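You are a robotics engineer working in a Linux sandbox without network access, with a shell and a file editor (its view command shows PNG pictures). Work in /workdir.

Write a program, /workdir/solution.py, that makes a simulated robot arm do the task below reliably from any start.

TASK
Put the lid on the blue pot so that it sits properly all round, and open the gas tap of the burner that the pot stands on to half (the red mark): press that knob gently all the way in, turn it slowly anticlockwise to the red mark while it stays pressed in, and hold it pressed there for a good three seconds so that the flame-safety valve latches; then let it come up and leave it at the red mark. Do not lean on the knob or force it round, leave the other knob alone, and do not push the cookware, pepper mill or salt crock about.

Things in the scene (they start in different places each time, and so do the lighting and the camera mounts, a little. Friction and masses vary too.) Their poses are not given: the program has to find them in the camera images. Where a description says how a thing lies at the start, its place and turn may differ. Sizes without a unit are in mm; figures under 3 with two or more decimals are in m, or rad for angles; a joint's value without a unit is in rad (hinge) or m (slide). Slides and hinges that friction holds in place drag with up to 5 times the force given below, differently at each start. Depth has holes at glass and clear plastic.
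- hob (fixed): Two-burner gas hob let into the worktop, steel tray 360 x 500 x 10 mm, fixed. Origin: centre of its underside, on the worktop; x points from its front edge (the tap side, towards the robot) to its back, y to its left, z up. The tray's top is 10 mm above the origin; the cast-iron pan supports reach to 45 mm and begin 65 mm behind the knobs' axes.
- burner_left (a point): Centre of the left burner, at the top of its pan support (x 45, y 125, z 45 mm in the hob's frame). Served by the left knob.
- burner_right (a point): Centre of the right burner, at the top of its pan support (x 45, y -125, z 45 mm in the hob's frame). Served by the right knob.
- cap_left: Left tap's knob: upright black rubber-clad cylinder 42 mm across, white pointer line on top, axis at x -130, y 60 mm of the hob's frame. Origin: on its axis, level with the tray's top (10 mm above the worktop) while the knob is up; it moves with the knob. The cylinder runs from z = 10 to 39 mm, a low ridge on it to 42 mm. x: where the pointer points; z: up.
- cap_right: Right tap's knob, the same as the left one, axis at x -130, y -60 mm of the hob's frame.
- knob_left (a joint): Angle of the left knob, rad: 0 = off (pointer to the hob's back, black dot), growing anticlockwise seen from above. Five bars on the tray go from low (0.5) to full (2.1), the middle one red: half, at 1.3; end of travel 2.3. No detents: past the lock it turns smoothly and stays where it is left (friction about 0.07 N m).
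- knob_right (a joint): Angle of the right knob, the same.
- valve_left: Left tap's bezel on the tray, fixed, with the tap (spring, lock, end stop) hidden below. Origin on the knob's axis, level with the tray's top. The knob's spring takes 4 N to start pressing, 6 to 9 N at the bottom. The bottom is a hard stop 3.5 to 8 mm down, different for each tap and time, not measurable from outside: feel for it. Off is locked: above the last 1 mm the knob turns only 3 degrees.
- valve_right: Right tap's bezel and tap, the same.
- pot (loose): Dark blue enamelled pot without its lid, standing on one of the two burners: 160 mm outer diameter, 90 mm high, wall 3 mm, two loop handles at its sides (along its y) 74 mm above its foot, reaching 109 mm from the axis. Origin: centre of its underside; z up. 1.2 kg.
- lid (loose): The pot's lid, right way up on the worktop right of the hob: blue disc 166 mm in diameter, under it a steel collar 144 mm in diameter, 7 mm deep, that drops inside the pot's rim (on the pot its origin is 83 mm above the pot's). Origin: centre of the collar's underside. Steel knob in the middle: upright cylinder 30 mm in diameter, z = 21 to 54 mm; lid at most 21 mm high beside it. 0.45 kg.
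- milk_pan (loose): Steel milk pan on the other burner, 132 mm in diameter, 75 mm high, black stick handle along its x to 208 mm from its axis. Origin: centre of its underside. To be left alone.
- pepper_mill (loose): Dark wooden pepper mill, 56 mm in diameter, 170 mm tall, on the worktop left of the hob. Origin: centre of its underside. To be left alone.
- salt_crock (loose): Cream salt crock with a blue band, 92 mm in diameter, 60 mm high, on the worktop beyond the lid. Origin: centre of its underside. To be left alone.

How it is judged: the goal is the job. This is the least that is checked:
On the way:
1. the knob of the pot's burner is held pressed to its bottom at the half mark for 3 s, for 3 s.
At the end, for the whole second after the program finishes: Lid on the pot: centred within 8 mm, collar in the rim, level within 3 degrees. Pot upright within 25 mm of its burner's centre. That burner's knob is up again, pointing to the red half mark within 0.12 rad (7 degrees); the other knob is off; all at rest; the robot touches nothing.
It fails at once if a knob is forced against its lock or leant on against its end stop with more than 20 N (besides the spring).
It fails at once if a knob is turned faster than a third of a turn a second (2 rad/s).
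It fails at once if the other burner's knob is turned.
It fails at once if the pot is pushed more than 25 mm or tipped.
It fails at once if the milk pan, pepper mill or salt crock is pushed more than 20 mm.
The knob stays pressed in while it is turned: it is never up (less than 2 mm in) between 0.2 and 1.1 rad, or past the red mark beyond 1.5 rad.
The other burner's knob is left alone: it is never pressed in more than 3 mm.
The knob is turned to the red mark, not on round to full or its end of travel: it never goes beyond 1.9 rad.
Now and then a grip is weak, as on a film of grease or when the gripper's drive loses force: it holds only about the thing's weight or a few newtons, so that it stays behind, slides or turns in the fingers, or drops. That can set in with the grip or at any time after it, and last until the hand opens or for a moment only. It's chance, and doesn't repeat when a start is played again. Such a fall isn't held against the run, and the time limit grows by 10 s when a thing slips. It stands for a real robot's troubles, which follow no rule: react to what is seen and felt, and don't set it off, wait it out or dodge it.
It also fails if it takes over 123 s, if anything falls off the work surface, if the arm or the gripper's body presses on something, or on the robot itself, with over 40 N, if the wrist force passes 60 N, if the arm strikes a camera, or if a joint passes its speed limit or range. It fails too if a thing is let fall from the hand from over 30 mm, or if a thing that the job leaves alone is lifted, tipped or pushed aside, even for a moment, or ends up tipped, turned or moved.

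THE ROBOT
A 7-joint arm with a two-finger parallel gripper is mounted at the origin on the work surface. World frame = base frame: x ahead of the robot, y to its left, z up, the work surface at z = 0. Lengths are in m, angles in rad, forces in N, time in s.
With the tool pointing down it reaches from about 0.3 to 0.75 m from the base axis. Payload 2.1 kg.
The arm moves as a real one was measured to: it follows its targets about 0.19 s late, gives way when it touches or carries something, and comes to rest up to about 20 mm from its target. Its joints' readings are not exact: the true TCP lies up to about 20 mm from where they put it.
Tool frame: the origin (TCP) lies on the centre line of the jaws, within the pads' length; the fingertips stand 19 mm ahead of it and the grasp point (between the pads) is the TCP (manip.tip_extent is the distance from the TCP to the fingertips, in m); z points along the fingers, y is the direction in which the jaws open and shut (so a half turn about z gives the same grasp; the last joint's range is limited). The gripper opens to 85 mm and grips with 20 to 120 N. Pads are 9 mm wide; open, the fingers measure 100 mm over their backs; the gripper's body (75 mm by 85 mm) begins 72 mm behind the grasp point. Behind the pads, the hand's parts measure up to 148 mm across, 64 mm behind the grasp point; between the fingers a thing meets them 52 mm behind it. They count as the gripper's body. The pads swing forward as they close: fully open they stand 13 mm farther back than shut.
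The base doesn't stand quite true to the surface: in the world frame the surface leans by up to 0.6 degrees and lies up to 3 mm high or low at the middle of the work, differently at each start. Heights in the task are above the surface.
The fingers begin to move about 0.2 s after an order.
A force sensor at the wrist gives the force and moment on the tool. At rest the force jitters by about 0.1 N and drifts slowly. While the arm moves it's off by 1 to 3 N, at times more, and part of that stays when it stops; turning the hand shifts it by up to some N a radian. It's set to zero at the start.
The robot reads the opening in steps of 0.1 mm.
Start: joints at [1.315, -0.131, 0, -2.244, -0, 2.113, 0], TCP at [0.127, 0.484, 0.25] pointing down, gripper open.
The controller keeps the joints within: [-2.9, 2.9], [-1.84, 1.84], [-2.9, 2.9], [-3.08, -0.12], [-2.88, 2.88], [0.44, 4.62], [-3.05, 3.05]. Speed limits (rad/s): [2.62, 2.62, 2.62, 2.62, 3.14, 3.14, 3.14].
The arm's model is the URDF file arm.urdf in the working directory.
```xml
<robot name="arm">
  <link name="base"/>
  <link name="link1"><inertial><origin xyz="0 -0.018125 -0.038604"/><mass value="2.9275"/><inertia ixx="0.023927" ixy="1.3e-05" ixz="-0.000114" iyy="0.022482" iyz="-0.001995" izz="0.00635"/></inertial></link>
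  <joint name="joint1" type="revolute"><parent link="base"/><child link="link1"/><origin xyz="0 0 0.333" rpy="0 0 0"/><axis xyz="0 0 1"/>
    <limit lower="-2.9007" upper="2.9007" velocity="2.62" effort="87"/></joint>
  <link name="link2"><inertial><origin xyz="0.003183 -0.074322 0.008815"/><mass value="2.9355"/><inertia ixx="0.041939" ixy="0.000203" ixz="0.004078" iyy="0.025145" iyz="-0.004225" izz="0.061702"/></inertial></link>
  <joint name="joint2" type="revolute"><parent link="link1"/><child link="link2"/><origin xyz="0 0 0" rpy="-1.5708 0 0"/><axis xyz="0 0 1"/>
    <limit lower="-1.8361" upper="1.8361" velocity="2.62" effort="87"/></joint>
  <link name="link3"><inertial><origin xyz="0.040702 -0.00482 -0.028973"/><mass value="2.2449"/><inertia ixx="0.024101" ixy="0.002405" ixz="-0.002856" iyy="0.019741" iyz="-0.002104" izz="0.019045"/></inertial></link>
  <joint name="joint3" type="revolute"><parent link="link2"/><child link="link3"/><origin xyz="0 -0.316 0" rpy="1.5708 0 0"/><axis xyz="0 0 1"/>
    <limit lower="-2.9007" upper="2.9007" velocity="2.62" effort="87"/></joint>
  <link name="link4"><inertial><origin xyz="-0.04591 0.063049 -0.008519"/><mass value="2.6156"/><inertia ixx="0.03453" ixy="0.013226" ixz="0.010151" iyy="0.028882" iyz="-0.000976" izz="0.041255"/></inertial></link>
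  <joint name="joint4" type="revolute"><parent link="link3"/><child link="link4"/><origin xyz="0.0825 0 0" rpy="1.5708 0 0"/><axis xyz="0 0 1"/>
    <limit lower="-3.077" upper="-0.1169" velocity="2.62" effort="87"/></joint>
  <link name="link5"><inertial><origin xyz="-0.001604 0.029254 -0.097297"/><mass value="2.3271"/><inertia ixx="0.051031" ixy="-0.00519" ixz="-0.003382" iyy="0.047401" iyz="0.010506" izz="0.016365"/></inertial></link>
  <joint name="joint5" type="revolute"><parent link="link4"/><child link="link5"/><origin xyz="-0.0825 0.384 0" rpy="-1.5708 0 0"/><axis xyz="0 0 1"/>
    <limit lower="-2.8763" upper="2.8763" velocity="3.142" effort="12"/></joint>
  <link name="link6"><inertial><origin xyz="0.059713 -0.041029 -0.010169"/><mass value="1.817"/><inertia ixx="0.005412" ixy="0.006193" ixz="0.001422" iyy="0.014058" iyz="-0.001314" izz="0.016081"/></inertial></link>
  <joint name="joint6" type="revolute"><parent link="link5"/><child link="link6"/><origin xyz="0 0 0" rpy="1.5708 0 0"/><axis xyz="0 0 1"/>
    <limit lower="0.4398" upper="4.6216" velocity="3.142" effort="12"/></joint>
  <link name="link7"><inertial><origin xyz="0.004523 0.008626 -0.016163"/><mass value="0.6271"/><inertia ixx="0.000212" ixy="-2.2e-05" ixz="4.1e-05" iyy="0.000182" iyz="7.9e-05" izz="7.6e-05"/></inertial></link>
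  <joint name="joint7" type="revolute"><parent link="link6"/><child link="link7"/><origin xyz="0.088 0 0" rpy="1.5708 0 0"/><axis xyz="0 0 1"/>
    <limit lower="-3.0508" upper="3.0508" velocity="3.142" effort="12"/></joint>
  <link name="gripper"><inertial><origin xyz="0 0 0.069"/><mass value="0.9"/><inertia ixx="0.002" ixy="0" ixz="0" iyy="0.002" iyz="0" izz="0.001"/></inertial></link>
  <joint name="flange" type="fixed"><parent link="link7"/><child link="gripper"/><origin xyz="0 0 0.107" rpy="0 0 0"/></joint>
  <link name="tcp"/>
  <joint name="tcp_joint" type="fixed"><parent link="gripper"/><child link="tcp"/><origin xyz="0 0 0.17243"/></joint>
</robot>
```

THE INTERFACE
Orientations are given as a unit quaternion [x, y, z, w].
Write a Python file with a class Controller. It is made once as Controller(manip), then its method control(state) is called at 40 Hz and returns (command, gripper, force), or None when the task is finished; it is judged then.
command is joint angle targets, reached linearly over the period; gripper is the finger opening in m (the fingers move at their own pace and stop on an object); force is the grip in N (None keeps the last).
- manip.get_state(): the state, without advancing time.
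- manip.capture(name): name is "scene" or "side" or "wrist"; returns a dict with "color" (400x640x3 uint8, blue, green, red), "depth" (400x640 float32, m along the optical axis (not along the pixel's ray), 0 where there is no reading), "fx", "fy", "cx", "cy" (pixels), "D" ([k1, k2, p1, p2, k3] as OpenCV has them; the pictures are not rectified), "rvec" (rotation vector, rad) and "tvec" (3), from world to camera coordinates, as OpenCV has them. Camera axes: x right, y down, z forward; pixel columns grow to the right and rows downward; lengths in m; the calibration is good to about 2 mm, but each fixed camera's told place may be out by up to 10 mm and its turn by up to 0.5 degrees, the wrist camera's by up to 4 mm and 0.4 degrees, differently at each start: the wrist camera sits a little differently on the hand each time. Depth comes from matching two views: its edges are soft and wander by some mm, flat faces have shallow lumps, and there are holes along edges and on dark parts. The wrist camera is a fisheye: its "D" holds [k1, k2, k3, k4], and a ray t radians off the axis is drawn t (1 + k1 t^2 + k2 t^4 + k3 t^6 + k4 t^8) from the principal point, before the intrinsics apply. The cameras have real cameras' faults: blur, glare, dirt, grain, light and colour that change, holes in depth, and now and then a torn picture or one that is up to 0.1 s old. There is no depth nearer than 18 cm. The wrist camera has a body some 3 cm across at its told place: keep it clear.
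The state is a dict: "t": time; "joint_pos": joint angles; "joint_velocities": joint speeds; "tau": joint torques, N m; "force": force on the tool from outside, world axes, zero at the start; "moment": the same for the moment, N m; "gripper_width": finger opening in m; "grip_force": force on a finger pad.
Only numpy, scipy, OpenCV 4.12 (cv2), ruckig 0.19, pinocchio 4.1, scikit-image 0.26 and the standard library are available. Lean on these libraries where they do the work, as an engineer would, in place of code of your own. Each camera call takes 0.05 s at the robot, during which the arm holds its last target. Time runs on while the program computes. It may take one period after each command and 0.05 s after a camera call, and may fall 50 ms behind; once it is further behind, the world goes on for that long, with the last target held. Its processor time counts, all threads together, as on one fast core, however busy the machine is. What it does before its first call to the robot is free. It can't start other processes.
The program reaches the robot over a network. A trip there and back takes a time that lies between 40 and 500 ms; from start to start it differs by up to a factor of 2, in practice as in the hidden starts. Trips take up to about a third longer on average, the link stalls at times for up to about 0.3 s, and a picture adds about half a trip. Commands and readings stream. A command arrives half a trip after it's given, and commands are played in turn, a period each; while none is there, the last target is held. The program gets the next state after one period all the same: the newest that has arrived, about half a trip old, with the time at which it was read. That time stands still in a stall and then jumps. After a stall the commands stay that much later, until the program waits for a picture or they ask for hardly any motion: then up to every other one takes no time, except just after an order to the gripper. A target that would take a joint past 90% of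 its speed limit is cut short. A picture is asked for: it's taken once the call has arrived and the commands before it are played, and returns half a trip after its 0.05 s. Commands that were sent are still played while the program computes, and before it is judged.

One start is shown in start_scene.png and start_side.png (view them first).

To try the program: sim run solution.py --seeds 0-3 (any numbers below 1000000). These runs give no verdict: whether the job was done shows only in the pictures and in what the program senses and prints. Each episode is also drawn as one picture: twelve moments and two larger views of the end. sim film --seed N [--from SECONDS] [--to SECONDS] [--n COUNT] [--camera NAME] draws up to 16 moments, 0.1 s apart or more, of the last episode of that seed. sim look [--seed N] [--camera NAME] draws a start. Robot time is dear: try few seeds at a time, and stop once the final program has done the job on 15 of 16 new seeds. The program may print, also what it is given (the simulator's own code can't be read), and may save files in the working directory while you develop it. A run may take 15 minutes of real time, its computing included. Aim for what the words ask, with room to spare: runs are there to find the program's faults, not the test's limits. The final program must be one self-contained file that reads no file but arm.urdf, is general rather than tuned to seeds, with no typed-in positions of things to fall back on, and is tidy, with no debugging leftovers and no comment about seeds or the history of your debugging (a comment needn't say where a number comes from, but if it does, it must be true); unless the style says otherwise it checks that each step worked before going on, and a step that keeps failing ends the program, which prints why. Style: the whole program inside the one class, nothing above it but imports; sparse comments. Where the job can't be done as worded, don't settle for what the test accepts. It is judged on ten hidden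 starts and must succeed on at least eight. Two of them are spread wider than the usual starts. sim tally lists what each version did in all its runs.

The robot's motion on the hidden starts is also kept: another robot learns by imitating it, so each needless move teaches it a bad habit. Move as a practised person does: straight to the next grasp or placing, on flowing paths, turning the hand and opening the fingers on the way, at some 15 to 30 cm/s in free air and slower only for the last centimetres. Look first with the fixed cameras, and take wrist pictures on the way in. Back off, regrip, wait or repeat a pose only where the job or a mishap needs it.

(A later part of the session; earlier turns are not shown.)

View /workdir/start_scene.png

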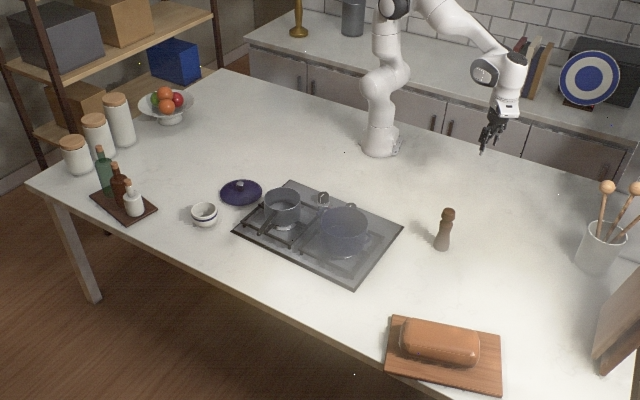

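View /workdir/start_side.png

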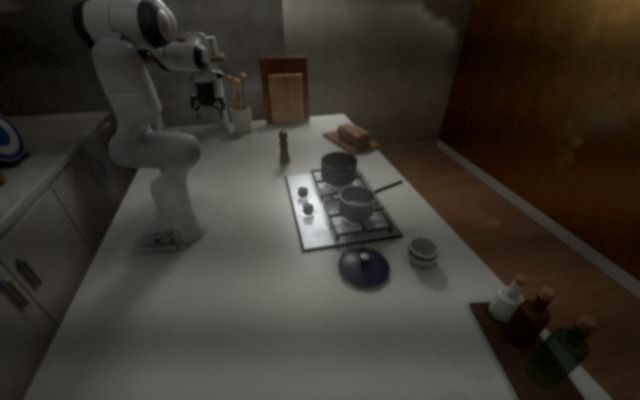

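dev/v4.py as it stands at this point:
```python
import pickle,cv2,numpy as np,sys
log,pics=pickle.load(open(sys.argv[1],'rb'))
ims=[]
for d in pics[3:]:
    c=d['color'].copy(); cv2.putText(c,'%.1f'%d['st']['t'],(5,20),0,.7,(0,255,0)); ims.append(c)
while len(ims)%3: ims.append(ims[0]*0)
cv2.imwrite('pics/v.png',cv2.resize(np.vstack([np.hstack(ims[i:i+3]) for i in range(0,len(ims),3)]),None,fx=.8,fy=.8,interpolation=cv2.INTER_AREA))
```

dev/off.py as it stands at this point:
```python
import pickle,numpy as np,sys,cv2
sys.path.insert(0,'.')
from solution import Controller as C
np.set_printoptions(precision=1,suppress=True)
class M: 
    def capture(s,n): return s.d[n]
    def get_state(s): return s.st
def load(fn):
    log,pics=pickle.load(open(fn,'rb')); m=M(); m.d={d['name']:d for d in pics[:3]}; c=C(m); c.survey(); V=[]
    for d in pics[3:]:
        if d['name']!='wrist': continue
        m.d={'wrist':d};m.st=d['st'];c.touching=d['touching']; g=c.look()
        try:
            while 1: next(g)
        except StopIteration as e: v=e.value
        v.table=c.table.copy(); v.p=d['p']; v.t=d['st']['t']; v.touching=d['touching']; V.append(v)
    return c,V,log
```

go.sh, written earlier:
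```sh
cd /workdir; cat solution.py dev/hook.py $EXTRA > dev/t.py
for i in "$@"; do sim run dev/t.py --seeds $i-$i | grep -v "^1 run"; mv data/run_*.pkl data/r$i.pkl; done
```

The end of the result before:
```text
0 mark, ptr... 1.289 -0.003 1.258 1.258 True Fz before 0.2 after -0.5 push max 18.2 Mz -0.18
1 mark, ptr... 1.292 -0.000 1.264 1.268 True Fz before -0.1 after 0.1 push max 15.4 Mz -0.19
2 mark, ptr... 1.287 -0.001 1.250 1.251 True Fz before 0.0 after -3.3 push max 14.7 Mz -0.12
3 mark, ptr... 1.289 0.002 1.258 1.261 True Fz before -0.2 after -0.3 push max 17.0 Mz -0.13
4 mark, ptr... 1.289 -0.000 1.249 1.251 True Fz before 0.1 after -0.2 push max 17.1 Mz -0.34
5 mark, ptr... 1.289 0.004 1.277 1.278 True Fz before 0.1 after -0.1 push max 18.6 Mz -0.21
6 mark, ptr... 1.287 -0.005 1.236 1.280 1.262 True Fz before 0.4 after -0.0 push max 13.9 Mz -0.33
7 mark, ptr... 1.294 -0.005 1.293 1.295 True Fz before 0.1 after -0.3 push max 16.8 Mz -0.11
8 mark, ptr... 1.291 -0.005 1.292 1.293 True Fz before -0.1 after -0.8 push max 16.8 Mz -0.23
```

```bash
cd /workdir; cat > dev/injA.py <<'E'

_B2=Controller
class Controller(_B2):
    nA=nC=0; done=False
    def control(s,st):
        r=_B2.control(s,st)
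        if r is None: return r
        q,w,f=r
        if s.push<0 and s.nA<30 and (s.nA or COND(s)): s.nA+=1; w=.036
        if KNOB and s.mark is not None and not s.done:
            if s.nC or (s.push>10 and s.wrap(np.arctan2(s.R[1,0],s.R[0,0])-s.hob_yaw)>0):
                s.nC+=1
                if w>0: s.done=True
                else: w=.0425
        return q,w,f
E
(cat dev/injA.py; echo 'COND=lambda s:True; KNOB=True') > dev/iA.py
(cat dev/injA.py; echo 'COND=lambda s:np.linalg.norm((s.p-s.pot)[:2])<.15; KNOB=False') > dev/iB.py
EXTRA=dev/iA.py bash dev/go.sh 9; EXTRA=dev/iB.py bash dev/go.sh 10
```

```text
seed 9: ran (18.1 s, 1.74 s of it while the program computed)
  peaks (forces smoothed over 0.04 s; joint_speed as a share of its limit): {'wrist_N': 5.78, 'joint_speed': 0.27}
  printed:
      0.0 survey pot [649.3 179.3   0. ] lid [ 450.7 -331.3    0. ] knob [478.1 103.4   0. ] yaw 0.05 mount [1.9 1.3 0. ]
      7.4 lid [ 450.8 -333.8    2.7] [11.5  0.2] table [-13.1  -0.8   8.4]
      9.5 held [-0.4  0.  46. ] w 0.0272 gf 62
     10.9 placed False [-164.2 -441.6   33.1] F 0.8
    The lid slipped out of the fingers.
     12.8 lid table [-13.  -1.   8.]
     14.5 lid table [-13.3  -0.7   8.1]
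     16.3 lid table [-13.2  -0.6   8.2]
    Stopped: the lid is not to be seen
seed 9 drawn, picture: /workdir/pics/film_23_9.png
seed 10: ran (21.01 s, 1.3 s of it while the program computed)
  peaks (forces smoothed over 0.04 s; joint_speed as a share of its limit): {'wrist_N': 6.23, 'joint_speed': 0.31}
  printed:
      0.0 survey pot [657.3 -78.    0. ] lid [ 397.3 -414.     0. ] knob [488.1  -0.3   0. ] yaw -0.08 mount [-1.8  2.3  0. ]
      7.6 lid [ 394.1 -426.8   -0.9] [10.1 -0.4] table [-11.6   1.8   4.4]
      9.9 held [-0.5  0.  45.9] w 0.0274 gf 63
     12.9 pot [658.  -91.2   0. ] table [-11.5   0.9   5.4] F -3.5
     13.7 placed False [-57.5 -66.8  49.3] F 0.2
    The lid slipped out of the fingers.
     15.6 lid table [-11.5   0.3   6.1]
     17.4 lid table [-11.4   0.5   6. ]
     19.2 lid table [-11.4   0.6   6.1]
    Stopped: the lid is not to be seen
seed 10 drawn, picture: /workdir/pics/film_24_10.png
```

```bash
cd /workdir; python dev/v4.py data/r9.pkl; cp pics/v.png pics/a.png; python dev/v4.py data/r10.pkl; python -c "
import cv2,numpy as np
cv2.imwrite('pics/v.png',np.vstack([cv2.imread('pics/a.png'),cv2.imread('pics/v.png')]))"
```

View /workdir/pics/v.png

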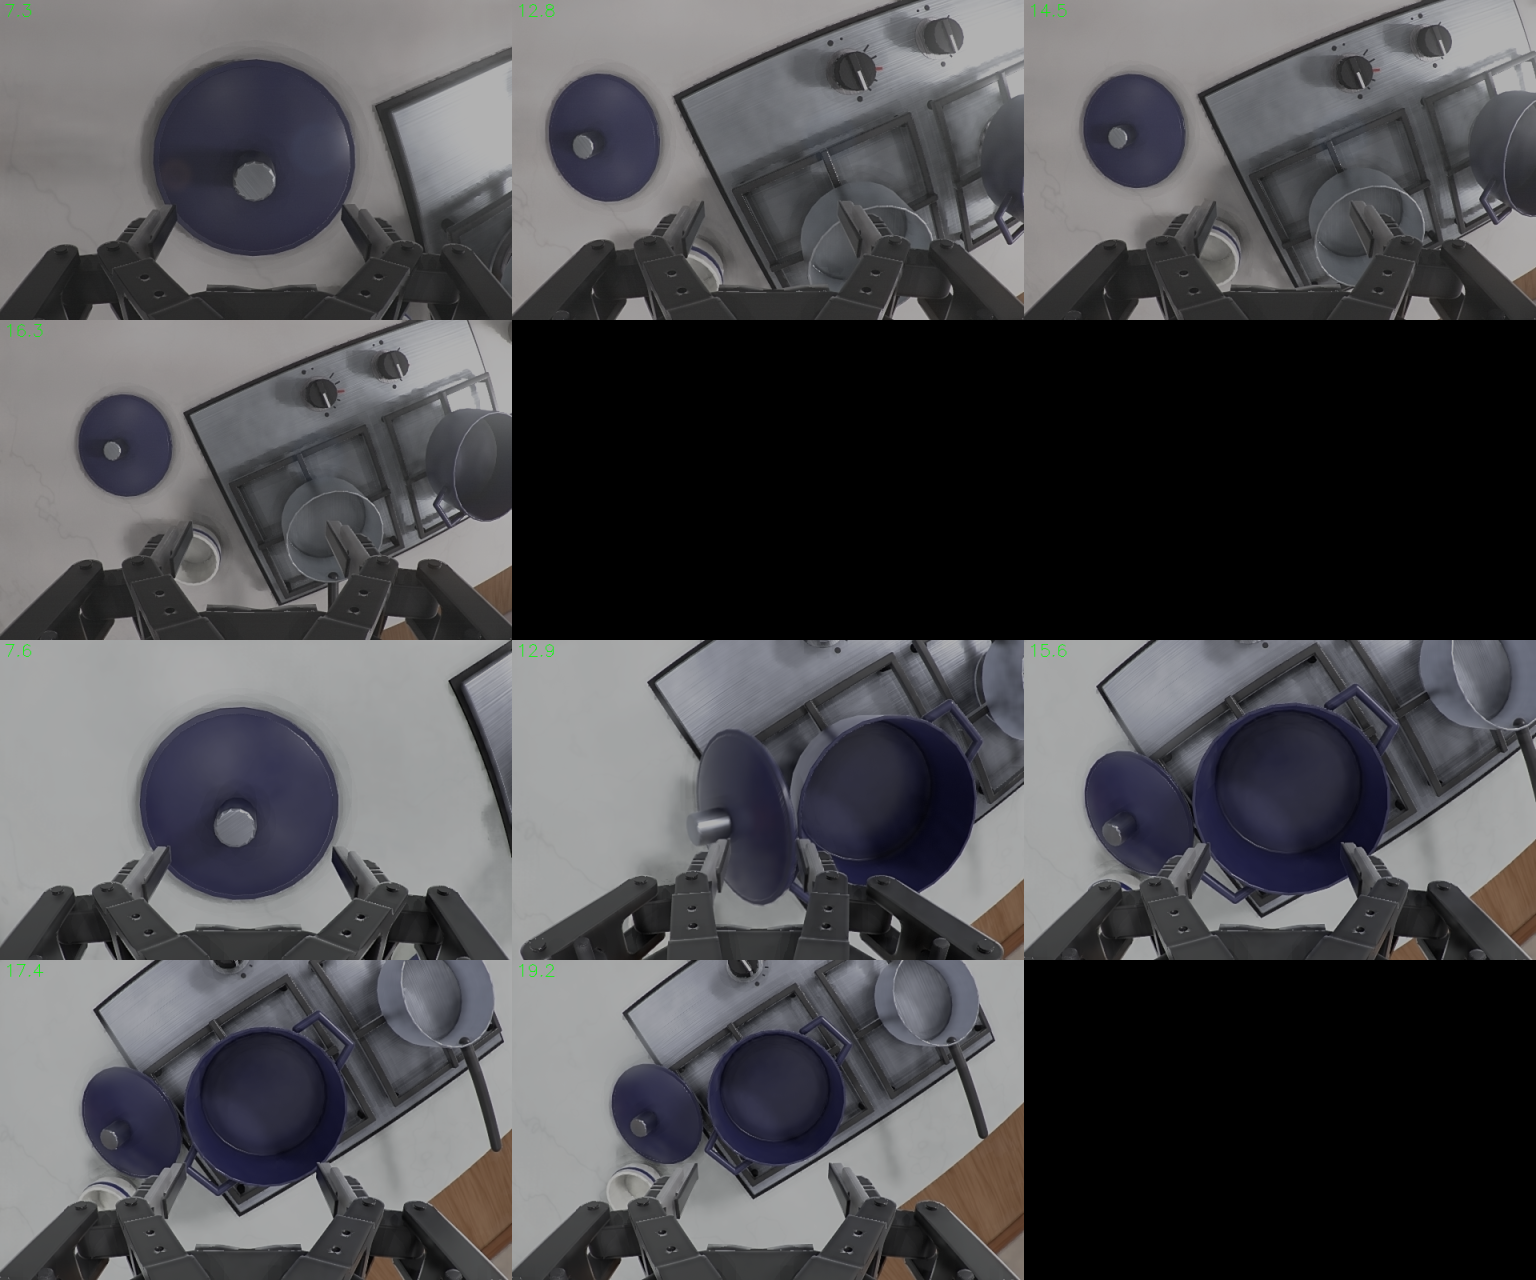

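```bash
cd /workdir; cat > dev/l1.py <<'E'
import sys,time;sys.path.insert(0,'dev');from off import *
import inspect
for i in sys.argv[1:]:
    c,V,log=load(f'data/r{i}.pkl')
    f=c.fit_lid; fd=c.find_disc
    def g(view,p,top):
        r=f(view,p,top); print('    cand',top*1e3,r is not None); return r
    def h(*a):
        r=fd(*a); print('      disc',r[0]*1e3,r[1],a[2]*100); return r
    if len(sys.argv)<4: c.fit_lid=g; c.find_disc=h
    for v in V:
        if v.touching: continue
        c.table=v.table; t=time.time(); l=c.find_lid(v,v.p); print(i,'%.1f'%v.t,v.p*1e3,l and (l.origin*1e3,l.axis*100),round(time.time()-t,2))
E
python dev/l1.py 9 10
```

```text
      disc [ 451.4 -333.7   56.7] 0.964654 [  0.7   0.2 100. ]
      disc [ 451.6 -334.    56.7] 0.9646271 [  1.1   0.1 100. ]
      disc [ 451.4 -333.8   56.7] 0.96537936 [  1.2   0.  100. ]
    cand [ 450.1 -333.5   56.3] True
9 7.3 [ 450.7 -331.3  115. ] (array([ 450.8, -333.8,    2.7]), array([  1.2,   0. , 100. ])) 0.09
      disc [570.9 -84.4  47.5] 0.23575738 [  2.    0.3 100. ]
      disc [570.6 -84.5  47.2] 0.24045494 [  2.2   0.3 100. ]
      disc [570.5 -84.6  47. ] 0.24443293 [  2.4   0.2 100. ]
    cand [562.7 -85.1  41.5] False
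      disc [ 575.7 -184.1   44.4] 0.29297543 [ 2.9 -9.3 99.5]
      disc [ 575.5 -183.9   44.4] 0.29972187 [ 2.9 -8.9 99.6]
      disc [ 575.3 -183.7   44.4] 0.2948791 [ 2.9 -8.6 99.6]
    cand [ 570.  -186.8   39.4] False
      disc [488.7 -31.5  47.8] 0.4636047 [ -2.   -0.2 100. ]
      disc [488.4 -31.4  47.8] 0.45973605 [ -1.5  -0.2 100. ]
      disc [488.4 -31.4  47.8] 0.4617545 [ -1.1  -0.2 100. ]
    cand [488.7 -25.7  50.7] False
      disc [ 622.6 -139.4   87. ] 0.020708699 [  8.9 -16.2  98.3]
      disc [ 614.5 -109.3   91.8] 0.04060481 [  7.4 -15.9  98.4]
    cand [ 653.3 -143.3  101.1] False
      disc [ 666.5 -108.9   46.5] 0.5008574 [  2.9   0.2 100. ]
      disc [ 672.7 -114.6   44.4] 0.4236865 [ 5.6  2.6 99.8]
      disc [ 684.1 -126.3   42.6] 0.48308933 [ 7.9  3.8 99.6]
    cand [649.4 -98.1  48.9] False
    cand [656.1 -18.1 108.4] False
      disc [ 706.  -127.2   70.1] 0.17923905 [ 19.3 -36.4  91.1]
      disc [ 709.1 -137.2   65.2] 0.16443686 [ 20.2 -35.5  91.3]
      disc [ 710.7 -155.5   57.8] 0.18781178 [ 19.6 -36.2  91.1]
    cand [ 707.8 -123.1   62.2] False
      disc [658.4  15.   45.7] 0.23421164 [ 3.4 -1.3 99.9]
      disc [658.5  15.   45.4] 0.23925246 [ 3.4 -0.9 99.9]
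      disc [658.3  15.6  45.3] 0.2386869 [ 3.3 -0.6 99.9]
    cand [660.2  21.5  41.1] False
9 12.8 [ 527.5 -136.   236.6] None 0.41
      disc [570.3 -84.4  47.4] 0.18829961 [  2.1   0.2 100. ]
      disc [570.3 -84.4  47.2] 0.19419307 [  2.3   0.2 100. ]
      disc [570.3 -84.1  47. ] 0.19344164 [  2.5   0.1 100. ]
    cand [561.7 -87.   41.7] False
      disc [646.  -83.6  76.7] 0.19195189 [-33.  -23.6  91.4]
      disc [644.  -82.   76.2] 0.29955828 [-33.5 -23.8  91.1]
      disc [644.  -82.1  76.1] 0.29962867 [-33.8 -24.   91. ]
    cand [ 638.8 -112.1   60.7] False
      disc [492.7 -28.5  47.9] 0.44936985 [ -1.6  -0.1 100. ]
      disc [492.7 -28.5  47.9] 0.44884703 [ -1.   -0.1 100. ]
      disc [491.5 -29.4  47.9] 0.4504149 [ -0.5  -0.1 100. ]
    cand [488.8 -25.7  50.6] False
    cand [ 665.9 -144.2  110.3] False
      disc [ 670.4 -176.8   43.9] 0.33925486 [  1.9 -10.7  99.4]
      disc [ 670.2 -176.8   43.9] 0.34386247 [  1.9 -10.5  99.4]
      disc [ 669.7 -177.3   43.8] 0.34594914 [  1.8 -10.3  99.4]
    cand [ 670.3 -180.2   40.9] False
      disc [ 740.5 -145.    79.6] 0.1442274 [ 5.  -3.  99.8]
    cand [ 710.6 -123.3  107.5] False
      disc [686.7 -46.5  81.4] 0.16377279 [ 20.5 -26.2  94.3]
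    cand [669.7 -18.7 110.7] False
      disc [557.4  51.   47.7] -0.037680317 [  0.7   1.7 100. ]
      disc [547.2  51.   47.6] -0.037446335 [  0.6   1.5 100. ]
      disc [549.   42.   47.6] -0.039710063 [  0.5   1.3 100. ]
    cand [557.4  61.1  39.2] False
9 14.5 [ 527.5 -136.   296.6] None 0.36
      disc [571.3 -84.8  47.5] 0.21847127 [  2.1  -0.1 100. ]
      disc [571.3 -84.8  47.2] 0.22075613 [  2.4  -0.  100. ]
      disc [571.4 -84.5  47. ] 0.21809953 [  2.5  -0.  100. ]
    cand [562.9 -88.2  42.7] False
      disc [ 574.5 -183.4   44.7] 0.20982604 [ 2.3 -9.2 99.6]
      disc [ 574.5 -183.3   44.7] 0.21109682 [ 2.3 -8.8 99.6]
      disc [ 574.3 -183.    44.7] 0.21169734 [ 2.2 -8.5 99.6]
    cand [ 569.6 -187.5   38.9] False
    cand [599.8 -80.9 113.8] False
      disc [490.1 -30.9  48. ] 0.4792506 [ -1.8  -0.1 100. ]
      disc [490.2 -30.9  48. ] 0.48367053 [ -1.3  -0.1 100. ]
      disc [490.2 -30.9  47.9] 0.4793764 [ -1.   -0.2 100. ]
    cand [489.2 -25.1  51. ] False
    cand [ 660.7 -143.2  110. ] False
      disc [ 671.9 -179.1   43.8] 0.31139123 [  1.9 -10.9  99.4]
      disc [ 672.  -179.    43.7] 0.31095 [  1.9 -10.6  99.4]
      disc [ 672.3 -178.7   43.7] 0.31114954 [  1.9 -10.3  99.5]
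    cand [ 672.6 -181.4   41.1] False
      disc [700.1 -45.5  81. ] 0.20988883 [ 5.3  9.6 99.4]
      disc [700.1 -46.1  80.4] 0.19106331 [ 7.5  6.2 99.5]
      disc [700.2 -46.2  79.9] 0.19098386 [ 9.2  3.9 99.5]
    cand [680.4 -19.8 107. ] False
    cand [ 723.  -102.7  112.8] False
9 16.3 [ 527.5 -136.   356.6] None 0.3
      disc [ 394.5 -426.8   53.1] 0.9592948 [  0.7   0.3 100. ]
      disc [ 394.7 -426.8   53.1] 0.95971507 [  1.   -0.1 100. ]
      disc [ 394.7 -426.8   53.1] 0.96031284 [  1.  -0. 100.]
    cand [ 393.7 -425.8   52.7] True
10 7.6 [ 397.3 -414.   115. ] (array([ 394.1, -426.8,   -0.9]), array([  1.,  -0., 100.])) 0.09
      disc [ 631.6 -162.   167.3] 0.3100279 [-22.1 -25.4  94.2]
    cand [ 611.2 -170.1  138. ] False
      disc [ 571.9 -232.6  111.2] 0.7518485 [-43.9 -62.1  64.9]
      disc [ 572.  -231.7  111.6] 0.67753685 [-45.4 -64.7  61.3]
      disc [ 572.  -231.8  111.3] 0.67923135 [-45.5 -64.7  61.2]
    cand [ 577.4 -223.5  111.5] True
10 12.9 [ 587.  -168.9  212.3] (array([ 596.6, -196.9,   78.3]), array([-45.5, -64.7,  61.2])) 0.12
    cand [ 699.  -156.5  127.3] False
    cand [615.2 -18.2 118.4] False
    cand [ 685.2 -190.5  120.4] False
      disc [560.6 -88.   46.1] 0.19979979 [  2.9  -0.5 100. ]
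      disc [591.5 -95.5  44.9] 0.23445818 [ 3.2 -0.5 99.9]
      disc [597.2 -93.6  44.3] 0.38520277 [ 4.7 -0.7 99.9]
    cand [553.4 -86.   42.9] False
    cand [651.5   6.4 121. ] False
      disc [688.5 -26.1  78.1] 0.051808223 [14.5 31.2 93.9]
      disc [718.9 -36.5  77.1] 0.06954557 [13.7 29.6 94.5]
      disc [717.8 -41.6  78.4] 0.06497447 [14.2 27.6 95.1]
    cand [698.3   2.5  53.3] False
      disc [ 624.6 -206.8   49.8] 0.5205531 [23.8 31.9 91.7]
    cand [ 643.3 -218.5   44. ] False
      disc [ 534.3 -212.6   43.1] 0.25428957 [ 4.1 -5.7 99.8]
      disc [ 525.6 -221.2   42.7] 0.48248342 [ 3.8 -7.  99.7]
      disc [ 518.  -238.5   40.7] 0.48619166 [ 4.3 -9.2 99.5]
    cand [ 547.6 -182.8   38.7] False
10 15.6 [ 650.3 -100.8  232.8] None 0.32
    cand [ 652.7 -170.1  129.2] False
    cand [614.5 -16.3 117.9] False
    cand [ 697.8 -186.8  119.6] False
    cand [660.8   6.1 120.7] False
      disc [763.1 -34.9  41.8] 0.07714892 [ 9.8 -6.1 99.3]
      disc [763.4 -34.1  41.5] 0.10653144 [ 9.1 -6.2 99.4]
      disc [763.5 -33.6  41.3] 0.12522066 [ 8.4 -6.5 99.4]
    cand [765.6 -36.9  35.5] False
      disc [ 534.2 -213.    43.1] 0.3312908 [ 3.3 -5.8 99.8]
      disc [ 529.4 -216.1   43. ] 0.46414673 [ 3.  -7.  99.7]
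      disc [ 528.7 -215.9   42.8] 0.46464837 [ 2.7 -8.  99.6]
    cand [ 547.4 -183.8   37.8] False
      disc [ 745.7 -197.7   38.7] 0.36460102 [ 4.  -4.1 99.8]
      disc [ 745.9 -197.9   38.2] 0.37699944 [ 3.4 -3.4 99.9]
      disc [ 746.1 -197.8   37.8] 0.38543293 [ 3.1 -2.9 99.9]
    cand [ 750.2 -201.4   35.6] False
      disc [763.1  -7.7  41.8] 0.09160405 [ 8.5 -2.3 99.6]
      disc [763.   -7.8  41.8] 0.09602244 [ 8.5 -2.  99.6]
      disc [763.3  -7.9  41.8] 0.10252684 [ 8.4 -1.8 99.6]
    cand [764.8  -1.4  35.1] False
10 17.4 [ 650.3 -100.8  292.8] None 0.25
    cand [ 688.  -191.   120.1] False
    cand [661.3   9.1 119.8] False
    cand [619.4   5.9 121.4] False
      disc [758.1 -45.7  43.2] 0.016245592 [11.2 -4.  99.3]
      disc [727.6 -74.4  45.7] 0.073213115 [11.1 -3.9 99.3]
    cand [764.9 -44.7  35.5] False
      disc [ 533.8 -213.5   43.1] 0.27606684 [ 3.2 -5.8 99.8]
      disc [ 528.5 -218.7   42.7] 0.47969675 [ 2.6 -7.3 99.7]
      disc [ 529.  -217.9   42.6] 0.47598934 [ 2.3 -8.5 99.6]
    cand [ 547.6 -184.5   37.8] False
      disc [ 747.5 -199.4   39.9] 0.28821695 [ 6.9 -5.6 99.6]
      disc [ 747.2 -199.7   39.4] 0.30469644 [ 6.1 -5.  99.7]
      disc [ 747.  -200.2   38.8] 0.31850043 [ 5.3 -4.5 99.8]
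    cand [ 753.7 -194.6   35.1] False
      disc [763.7  -9.8  41.9] 0.06137288 [ 8.3 -2.5 99.6]
      disc [764.2  -9.9  41.7] 0.07562244 [ 7.6 -2.6 99.7]
      disc [763.9 -10.   41.7] 0.08058624 [ 7.4 -2.5 99.7]
    cand [764.9  -3.1  35.6] False
      disc [667.7  57.1  45.7] 0.19765083 [  1.6   0.3 100. ]
      disc [667.6  57.   45.5] 0.20048368 [  1.6   0.3 100. ]
      disc [667.8  57.3  45.2] 0.20170328 [  1.7   0.3 100. ]
    cand [667.6  50.3  42.1] False
10 19.2 [ 650.3 -100.8  352.8] None 0.31
```

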